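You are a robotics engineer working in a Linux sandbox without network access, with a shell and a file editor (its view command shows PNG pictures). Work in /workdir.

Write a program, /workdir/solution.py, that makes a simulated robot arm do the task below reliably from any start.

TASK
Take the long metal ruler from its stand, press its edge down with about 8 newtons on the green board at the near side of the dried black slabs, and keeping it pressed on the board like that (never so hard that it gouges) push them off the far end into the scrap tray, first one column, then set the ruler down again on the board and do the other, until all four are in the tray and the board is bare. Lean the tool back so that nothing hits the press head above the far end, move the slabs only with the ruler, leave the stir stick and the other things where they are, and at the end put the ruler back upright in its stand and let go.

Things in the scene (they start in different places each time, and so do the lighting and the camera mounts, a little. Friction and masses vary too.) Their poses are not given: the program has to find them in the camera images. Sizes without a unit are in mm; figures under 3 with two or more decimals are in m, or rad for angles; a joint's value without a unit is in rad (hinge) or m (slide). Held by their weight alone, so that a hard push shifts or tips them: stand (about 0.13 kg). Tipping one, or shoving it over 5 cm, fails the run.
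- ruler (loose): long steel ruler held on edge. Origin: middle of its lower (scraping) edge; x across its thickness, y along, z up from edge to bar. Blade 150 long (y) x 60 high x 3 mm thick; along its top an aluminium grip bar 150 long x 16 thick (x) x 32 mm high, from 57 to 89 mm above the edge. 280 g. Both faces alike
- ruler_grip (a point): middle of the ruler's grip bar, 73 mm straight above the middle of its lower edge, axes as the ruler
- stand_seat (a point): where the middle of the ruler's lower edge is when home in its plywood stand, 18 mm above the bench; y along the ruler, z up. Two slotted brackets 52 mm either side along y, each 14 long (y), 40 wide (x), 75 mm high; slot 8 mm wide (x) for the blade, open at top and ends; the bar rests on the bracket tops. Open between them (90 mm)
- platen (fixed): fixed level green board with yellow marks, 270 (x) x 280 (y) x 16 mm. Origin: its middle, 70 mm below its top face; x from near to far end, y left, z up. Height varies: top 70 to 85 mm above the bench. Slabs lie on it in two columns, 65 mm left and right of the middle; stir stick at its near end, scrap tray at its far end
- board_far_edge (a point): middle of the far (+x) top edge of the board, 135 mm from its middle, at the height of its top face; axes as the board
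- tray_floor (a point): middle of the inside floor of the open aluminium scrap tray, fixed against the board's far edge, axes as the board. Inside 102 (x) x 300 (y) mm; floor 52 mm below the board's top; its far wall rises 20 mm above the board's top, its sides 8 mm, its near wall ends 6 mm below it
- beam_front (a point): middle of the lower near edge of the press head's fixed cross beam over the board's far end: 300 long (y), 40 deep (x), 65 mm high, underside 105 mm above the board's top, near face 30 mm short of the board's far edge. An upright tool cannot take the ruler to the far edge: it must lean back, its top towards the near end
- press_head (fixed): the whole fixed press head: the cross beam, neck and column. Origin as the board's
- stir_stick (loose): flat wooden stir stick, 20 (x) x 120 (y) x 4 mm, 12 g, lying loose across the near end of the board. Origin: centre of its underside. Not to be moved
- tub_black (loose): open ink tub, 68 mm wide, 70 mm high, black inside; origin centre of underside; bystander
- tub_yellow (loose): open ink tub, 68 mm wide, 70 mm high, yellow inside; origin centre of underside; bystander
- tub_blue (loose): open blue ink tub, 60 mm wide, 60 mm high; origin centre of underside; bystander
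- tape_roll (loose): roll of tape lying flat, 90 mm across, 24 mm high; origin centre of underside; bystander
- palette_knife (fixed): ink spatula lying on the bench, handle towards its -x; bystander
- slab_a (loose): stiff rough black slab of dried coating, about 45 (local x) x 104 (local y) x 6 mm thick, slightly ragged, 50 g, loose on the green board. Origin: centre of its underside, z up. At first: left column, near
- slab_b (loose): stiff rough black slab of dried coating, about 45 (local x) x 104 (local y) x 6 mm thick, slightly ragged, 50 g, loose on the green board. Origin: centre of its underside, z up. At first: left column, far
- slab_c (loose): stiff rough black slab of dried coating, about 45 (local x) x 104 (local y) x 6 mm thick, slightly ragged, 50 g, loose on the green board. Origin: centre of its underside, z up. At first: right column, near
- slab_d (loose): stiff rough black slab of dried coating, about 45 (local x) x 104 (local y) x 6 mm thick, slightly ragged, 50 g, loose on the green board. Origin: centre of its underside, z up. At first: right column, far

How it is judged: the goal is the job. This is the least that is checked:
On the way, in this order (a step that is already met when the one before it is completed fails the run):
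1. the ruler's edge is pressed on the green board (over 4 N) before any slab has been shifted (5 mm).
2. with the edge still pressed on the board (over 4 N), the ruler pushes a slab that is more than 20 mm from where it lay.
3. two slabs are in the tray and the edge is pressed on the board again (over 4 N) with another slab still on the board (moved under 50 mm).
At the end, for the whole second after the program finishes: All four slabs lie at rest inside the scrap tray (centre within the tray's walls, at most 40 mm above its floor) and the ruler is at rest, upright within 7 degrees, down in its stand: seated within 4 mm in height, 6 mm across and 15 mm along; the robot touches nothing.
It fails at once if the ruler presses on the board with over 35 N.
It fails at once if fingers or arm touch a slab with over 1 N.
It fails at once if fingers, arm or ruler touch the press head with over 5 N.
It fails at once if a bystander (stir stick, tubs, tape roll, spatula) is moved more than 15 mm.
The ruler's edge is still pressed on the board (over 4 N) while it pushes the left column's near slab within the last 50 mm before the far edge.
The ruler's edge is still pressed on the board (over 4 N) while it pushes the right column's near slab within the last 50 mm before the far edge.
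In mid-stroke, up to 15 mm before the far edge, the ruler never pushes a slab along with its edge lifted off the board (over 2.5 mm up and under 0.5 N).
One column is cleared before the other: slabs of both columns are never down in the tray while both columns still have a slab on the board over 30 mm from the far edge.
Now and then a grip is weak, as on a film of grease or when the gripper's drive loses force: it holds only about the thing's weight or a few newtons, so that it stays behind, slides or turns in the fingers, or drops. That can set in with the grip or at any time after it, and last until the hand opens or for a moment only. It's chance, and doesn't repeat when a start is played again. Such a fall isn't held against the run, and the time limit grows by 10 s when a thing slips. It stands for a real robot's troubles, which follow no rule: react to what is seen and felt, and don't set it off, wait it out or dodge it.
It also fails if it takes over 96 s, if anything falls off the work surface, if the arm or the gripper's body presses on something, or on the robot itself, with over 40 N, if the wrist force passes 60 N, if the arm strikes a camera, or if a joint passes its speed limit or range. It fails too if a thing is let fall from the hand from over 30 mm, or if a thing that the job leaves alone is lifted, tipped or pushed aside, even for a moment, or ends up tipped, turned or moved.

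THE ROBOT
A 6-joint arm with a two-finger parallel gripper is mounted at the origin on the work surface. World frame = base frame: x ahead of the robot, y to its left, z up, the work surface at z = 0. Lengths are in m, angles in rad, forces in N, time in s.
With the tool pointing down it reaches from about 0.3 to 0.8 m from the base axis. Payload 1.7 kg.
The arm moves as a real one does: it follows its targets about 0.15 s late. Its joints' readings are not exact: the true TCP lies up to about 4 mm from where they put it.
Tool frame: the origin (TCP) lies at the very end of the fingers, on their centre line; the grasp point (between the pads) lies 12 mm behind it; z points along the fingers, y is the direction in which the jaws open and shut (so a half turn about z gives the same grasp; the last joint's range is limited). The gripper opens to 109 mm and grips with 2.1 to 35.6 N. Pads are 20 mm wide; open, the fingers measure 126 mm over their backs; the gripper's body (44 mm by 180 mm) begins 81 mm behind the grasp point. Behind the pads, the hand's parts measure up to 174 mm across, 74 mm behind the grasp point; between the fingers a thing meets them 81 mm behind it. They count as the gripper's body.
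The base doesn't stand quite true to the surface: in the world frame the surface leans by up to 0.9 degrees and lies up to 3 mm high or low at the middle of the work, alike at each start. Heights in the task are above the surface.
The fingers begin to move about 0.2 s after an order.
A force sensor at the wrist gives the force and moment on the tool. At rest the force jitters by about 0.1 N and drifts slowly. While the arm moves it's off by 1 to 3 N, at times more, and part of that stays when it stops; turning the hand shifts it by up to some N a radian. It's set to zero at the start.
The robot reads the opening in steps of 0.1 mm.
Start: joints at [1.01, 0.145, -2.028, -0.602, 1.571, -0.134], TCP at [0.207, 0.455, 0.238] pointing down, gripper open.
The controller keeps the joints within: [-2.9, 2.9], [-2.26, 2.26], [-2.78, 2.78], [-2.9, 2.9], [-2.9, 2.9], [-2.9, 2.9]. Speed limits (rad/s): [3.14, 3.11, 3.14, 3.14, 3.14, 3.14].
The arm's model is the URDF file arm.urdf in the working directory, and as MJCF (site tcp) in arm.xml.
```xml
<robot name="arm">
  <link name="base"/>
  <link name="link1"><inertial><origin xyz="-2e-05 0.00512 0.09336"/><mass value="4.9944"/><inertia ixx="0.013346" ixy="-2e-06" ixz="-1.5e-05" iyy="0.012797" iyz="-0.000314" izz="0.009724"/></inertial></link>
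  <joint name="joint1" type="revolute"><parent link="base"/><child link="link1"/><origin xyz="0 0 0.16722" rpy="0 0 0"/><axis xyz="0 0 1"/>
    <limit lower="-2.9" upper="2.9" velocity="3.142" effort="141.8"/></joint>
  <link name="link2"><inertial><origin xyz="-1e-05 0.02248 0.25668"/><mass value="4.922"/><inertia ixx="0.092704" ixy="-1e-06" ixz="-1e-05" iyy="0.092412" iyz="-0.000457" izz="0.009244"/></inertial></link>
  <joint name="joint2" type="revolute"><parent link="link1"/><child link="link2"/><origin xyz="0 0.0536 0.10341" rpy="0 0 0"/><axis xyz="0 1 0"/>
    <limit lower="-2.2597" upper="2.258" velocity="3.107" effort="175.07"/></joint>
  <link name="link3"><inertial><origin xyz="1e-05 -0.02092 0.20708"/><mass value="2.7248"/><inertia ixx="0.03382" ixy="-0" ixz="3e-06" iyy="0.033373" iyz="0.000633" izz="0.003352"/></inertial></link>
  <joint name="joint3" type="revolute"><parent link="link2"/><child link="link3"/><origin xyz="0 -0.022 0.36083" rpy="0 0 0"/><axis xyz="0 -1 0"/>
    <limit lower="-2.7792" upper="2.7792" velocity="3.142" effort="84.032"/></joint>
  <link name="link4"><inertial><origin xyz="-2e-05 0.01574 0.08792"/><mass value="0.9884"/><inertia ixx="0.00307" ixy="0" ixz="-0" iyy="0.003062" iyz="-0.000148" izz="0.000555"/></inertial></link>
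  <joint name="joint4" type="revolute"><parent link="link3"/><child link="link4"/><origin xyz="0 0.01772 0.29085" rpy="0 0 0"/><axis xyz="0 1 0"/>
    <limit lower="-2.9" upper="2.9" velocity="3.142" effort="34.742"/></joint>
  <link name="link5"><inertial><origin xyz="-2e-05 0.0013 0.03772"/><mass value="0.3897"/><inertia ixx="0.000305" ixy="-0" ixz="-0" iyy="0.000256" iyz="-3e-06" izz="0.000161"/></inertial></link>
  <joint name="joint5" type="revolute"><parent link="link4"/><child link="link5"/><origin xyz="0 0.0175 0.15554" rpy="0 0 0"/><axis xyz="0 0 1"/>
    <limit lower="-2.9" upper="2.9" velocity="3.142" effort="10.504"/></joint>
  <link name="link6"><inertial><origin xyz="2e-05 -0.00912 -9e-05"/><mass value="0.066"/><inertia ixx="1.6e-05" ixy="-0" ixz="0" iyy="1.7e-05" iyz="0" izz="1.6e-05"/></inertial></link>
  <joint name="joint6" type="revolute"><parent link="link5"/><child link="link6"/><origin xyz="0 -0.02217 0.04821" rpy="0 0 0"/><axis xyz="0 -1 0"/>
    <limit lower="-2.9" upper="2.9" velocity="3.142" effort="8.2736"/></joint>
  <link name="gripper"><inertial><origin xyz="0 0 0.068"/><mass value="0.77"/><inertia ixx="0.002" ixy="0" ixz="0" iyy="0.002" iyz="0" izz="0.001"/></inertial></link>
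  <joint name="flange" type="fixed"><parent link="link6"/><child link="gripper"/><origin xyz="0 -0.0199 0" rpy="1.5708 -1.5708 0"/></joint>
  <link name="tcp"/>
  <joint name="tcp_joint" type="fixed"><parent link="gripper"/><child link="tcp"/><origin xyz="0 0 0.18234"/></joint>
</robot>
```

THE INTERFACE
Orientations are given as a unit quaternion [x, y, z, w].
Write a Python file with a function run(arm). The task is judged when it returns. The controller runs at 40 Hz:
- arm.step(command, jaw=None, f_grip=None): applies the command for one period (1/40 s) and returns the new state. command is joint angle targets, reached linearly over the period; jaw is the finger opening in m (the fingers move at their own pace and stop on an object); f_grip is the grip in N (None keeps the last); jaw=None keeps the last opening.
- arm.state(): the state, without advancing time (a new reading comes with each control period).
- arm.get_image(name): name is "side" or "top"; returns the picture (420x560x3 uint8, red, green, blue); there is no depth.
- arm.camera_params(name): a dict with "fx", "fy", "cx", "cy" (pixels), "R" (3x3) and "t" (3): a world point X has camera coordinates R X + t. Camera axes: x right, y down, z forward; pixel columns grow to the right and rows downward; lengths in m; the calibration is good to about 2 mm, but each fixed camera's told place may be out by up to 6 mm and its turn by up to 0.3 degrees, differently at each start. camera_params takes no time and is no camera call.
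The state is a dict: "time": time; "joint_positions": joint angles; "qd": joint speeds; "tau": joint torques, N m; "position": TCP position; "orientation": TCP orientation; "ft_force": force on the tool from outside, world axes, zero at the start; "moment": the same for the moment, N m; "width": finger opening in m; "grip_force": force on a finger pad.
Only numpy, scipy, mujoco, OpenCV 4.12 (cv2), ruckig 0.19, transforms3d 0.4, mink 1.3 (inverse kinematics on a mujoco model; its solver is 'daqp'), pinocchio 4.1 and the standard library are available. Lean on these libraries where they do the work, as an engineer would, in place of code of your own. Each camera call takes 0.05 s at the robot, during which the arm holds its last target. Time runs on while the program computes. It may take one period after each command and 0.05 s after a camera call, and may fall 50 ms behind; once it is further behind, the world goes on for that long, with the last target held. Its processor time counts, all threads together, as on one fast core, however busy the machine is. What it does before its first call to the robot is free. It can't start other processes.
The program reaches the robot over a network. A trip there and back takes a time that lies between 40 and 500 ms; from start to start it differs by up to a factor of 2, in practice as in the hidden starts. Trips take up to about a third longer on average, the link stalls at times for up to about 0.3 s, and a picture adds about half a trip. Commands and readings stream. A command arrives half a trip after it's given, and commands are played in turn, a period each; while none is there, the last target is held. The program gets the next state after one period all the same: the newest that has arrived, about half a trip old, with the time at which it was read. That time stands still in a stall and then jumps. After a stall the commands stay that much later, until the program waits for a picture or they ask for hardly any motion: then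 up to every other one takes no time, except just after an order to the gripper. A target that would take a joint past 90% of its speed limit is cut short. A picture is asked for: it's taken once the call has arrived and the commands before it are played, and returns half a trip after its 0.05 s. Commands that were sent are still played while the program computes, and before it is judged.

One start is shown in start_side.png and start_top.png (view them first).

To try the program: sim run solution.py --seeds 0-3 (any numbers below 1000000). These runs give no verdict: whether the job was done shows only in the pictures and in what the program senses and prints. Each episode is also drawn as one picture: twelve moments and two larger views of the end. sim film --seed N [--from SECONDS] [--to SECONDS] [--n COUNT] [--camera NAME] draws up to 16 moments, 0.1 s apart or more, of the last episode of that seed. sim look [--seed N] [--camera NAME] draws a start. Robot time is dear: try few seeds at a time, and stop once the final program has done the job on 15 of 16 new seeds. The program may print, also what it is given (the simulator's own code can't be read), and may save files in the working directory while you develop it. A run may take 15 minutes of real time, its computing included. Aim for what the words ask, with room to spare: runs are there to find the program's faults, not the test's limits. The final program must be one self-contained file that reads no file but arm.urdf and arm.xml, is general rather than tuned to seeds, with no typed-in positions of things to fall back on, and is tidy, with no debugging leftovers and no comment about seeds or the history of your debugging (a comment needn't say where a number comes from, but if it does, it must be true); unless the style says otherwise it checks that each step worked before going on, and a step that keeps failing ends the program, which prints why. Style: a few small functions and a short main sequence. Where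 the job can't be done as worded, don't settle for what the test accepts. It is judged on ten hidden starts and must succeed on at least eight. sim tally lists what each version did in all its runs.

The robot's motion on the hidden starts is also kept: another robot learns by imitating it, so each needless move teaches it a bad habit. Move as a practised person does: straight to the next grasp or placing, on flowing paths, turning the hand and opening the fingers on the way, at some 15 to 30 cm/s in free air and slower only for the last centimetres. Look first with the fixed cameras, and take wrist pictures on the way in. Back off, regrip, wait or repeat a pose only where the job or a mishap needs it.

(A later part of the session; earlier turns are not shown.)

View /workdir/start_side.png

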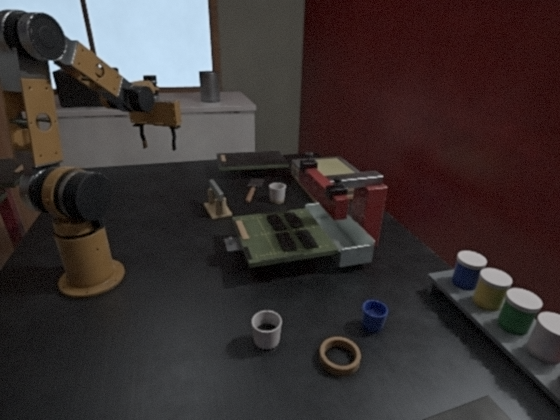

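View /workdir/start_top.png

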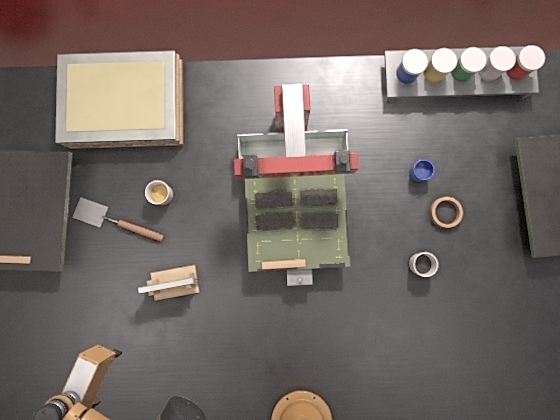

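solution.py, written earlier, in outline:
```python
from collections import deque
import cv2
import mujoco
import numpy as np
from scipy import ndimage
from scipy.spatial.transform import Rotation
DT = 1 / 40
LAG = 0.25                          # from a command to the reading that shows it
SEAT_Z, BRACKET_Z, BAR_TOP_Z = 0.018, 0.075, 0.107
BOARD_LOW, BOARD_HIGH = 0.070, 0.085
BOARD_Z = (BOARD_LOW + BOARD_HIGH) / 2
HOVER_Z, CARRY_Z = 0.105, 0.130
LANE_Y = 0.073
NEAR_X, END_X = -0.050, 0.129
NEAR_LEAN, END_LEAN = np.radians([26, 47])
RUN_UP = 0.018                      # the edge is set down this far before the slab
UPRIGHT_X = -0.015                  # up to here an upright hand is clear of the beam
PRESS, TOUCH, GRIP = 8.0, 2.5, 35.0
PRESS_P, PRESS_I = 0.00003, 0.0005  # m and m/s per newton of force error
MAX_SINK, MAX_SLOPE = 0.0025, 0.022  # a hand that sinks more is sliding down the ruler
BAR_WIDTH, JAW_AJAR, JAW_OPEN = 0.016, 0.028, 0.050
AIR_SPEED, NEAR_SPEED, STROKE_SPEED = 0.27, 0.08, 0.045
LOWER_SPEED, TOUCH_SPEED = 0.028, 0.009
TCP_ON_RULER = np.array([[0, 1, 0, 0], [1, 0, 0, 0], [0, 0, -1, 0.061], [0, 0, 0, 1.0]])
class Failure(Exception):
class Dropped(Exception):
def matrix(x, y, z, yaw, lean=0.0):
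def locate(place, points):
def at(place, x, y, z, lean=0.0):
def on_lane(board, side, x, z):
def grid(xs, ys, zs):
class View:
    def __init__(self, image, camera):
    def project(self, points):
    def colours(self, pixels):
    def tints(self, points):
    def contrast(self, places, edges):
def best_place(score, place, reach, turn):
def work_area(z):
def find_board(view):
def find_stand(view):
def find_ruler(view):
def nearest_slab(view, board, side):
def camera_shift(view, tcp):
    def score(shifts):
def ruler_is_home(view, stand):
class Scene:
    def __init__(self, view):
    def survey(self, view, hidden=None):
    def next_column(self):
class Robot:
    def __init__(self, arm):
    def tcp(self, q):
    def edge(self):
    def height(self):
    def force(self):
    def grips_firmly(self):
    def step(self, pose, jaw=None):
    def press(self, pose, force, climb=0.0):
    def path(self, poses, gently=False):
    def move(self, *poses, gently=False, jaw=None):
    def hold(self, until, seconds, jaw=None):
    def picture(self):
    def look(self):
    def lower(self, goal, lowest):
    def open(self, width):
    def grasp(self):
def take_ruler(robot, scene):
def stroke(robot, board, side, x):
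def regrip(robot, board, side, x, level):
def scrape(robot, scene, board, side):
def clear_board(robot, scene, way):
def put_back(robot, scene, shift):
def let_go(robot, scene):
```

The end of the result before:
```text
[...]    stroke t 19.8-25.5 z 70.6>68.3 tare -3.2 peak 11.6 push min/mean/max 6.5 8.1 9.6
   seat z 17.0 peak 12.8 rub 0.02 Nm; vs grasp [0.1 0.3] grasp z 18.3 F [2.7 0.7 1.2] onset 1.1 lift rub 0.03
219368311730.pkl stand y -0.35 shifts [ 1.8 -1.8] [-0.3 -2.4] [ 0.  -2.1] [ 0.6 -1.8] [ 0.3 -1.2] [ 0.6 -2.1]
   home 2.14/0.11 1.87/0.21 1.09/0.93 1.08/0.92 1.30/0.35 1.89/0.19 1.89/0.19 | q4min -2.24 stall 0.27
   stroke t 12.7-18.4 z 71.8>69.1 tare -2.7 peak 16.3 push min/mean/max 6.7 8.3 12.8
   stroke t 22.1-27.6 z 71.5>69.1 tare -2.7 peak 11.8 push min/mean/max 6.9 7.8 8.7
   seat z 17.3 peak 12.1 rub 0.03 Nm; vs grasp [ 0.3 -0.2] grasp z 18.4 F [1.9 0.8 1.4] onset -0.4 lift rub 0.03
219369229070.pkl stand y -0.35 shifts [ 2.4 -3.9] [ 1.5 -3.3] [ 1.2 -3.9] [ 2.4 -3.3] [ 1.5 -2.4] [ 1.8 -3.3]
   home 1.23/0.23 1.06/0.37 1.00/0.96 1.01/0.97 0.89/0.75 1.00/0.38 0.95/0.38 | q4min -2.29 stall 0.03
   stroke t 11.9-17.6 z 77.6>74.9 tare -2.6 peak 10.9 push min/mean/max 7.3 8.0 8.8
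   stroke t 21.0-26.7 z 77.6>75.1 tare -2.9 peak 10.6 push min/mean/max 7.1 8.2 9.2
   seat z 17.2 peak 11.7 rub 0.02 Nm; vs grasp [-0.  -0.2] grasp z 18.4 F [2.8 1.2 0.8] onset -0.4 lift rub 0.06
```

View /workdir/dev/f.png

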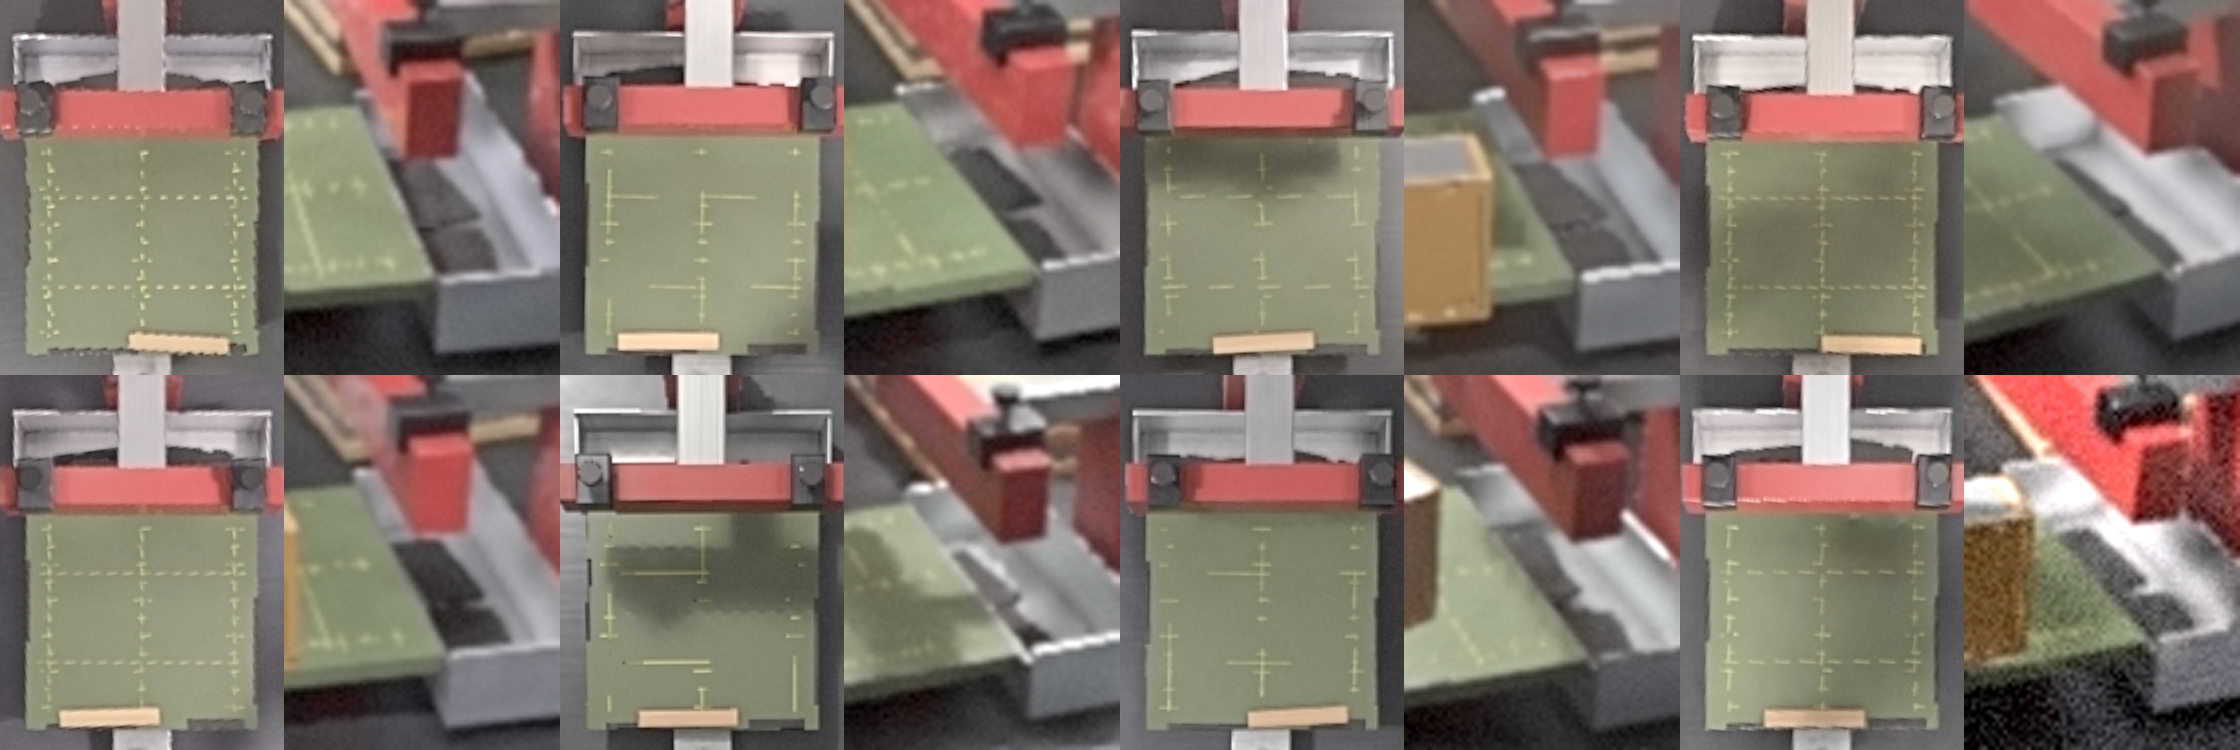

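```bash
cd /workdir/dev; cat > chk.py <<'E'
import sys,glob;sys.path.insert(0,'..')
import solution as S,numpy as np,cv2,pickle
np.set_printoptions(precision=1,suppress=True,linewidth=220)
lo=[];hi=[]
for f in glob.glob('log_21[789]*.pkl'):
    L,I=pickle.load(open(f,'rb'));T=[S.View(*i[1:3]) for i in I if i[0]=='top']
    if len(T)<5:continue
    b=S.find_board(T[0])
    for s in(1,-1):
        P=S.locate(b,S.grid(np.arange(-.06,.114,.002),s*np.arange(.035,.1,.002),.0775));q=lambda v:np.quantile(v.tints(P)[0],.4,axis=1)
        lo.append(q(T[-1]).min());hi.append(q(T[0])[24:34].max())
print('bare min',np.sort(lo)[:5]*1e3,'slab max',np.sort(hi)[-5:]*1e3,'thr 16')
o=[];tr=[]
for f in sys.argv[1:]:
    L,I=pickle.load(open(f,'rb'));T=[S.View(*i[1:3]) for i in I if i[0]=='top'];b=S.find_board(T[0])
    g=lambda v:(lambda a:a/np.median(a)*90)(v.image[140:320,50:490].mean(2))
    o.append(np.vstack([np.dstack([g(T[0]),g(T[k]),g(T[0])]) for k in(3,-1)]).clip(0,255).astype('u1'))
    sv=S.View(*I[-1][1:3]);u=sv.project(S.locate(b,[.17,0,.05]));K=6.;M=np.array([[K,0,250-K*u[0]],[0,K,250-K*u[1]]]);z=cv2.warpAffine(I[-1][1][...,::-1].copy(),M,(500,500),flags=cv2.INTER_CUBIC)
    tr.append((z*min(2.5,120/z.mean())).clip(0,255).astype('u1'))
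cv2.imwrite('f2.png',np.vstack([cv2.resize(np.vstack([np.hstack(o[i:i+4]) for i in(0,4)]),(2000,818))]+[np.hstack(tr[i:i+4]) for i in(0,4)]))
E
python chk.py $(grep -o '/workdir/dev/log_.*pkl' out.txt); cd ..; sim film --seed 100 --from 15.6 --to 18 --n 12 --camera side
```

View /workdir/dev/f2.png

```text
bare min [-5.3 20.1 21.8 21.9 22.6] slab max [1.7 2.3 3.1 3.1 5.1] thr 16
picture: /workdir/pics/part_1_100.png
```

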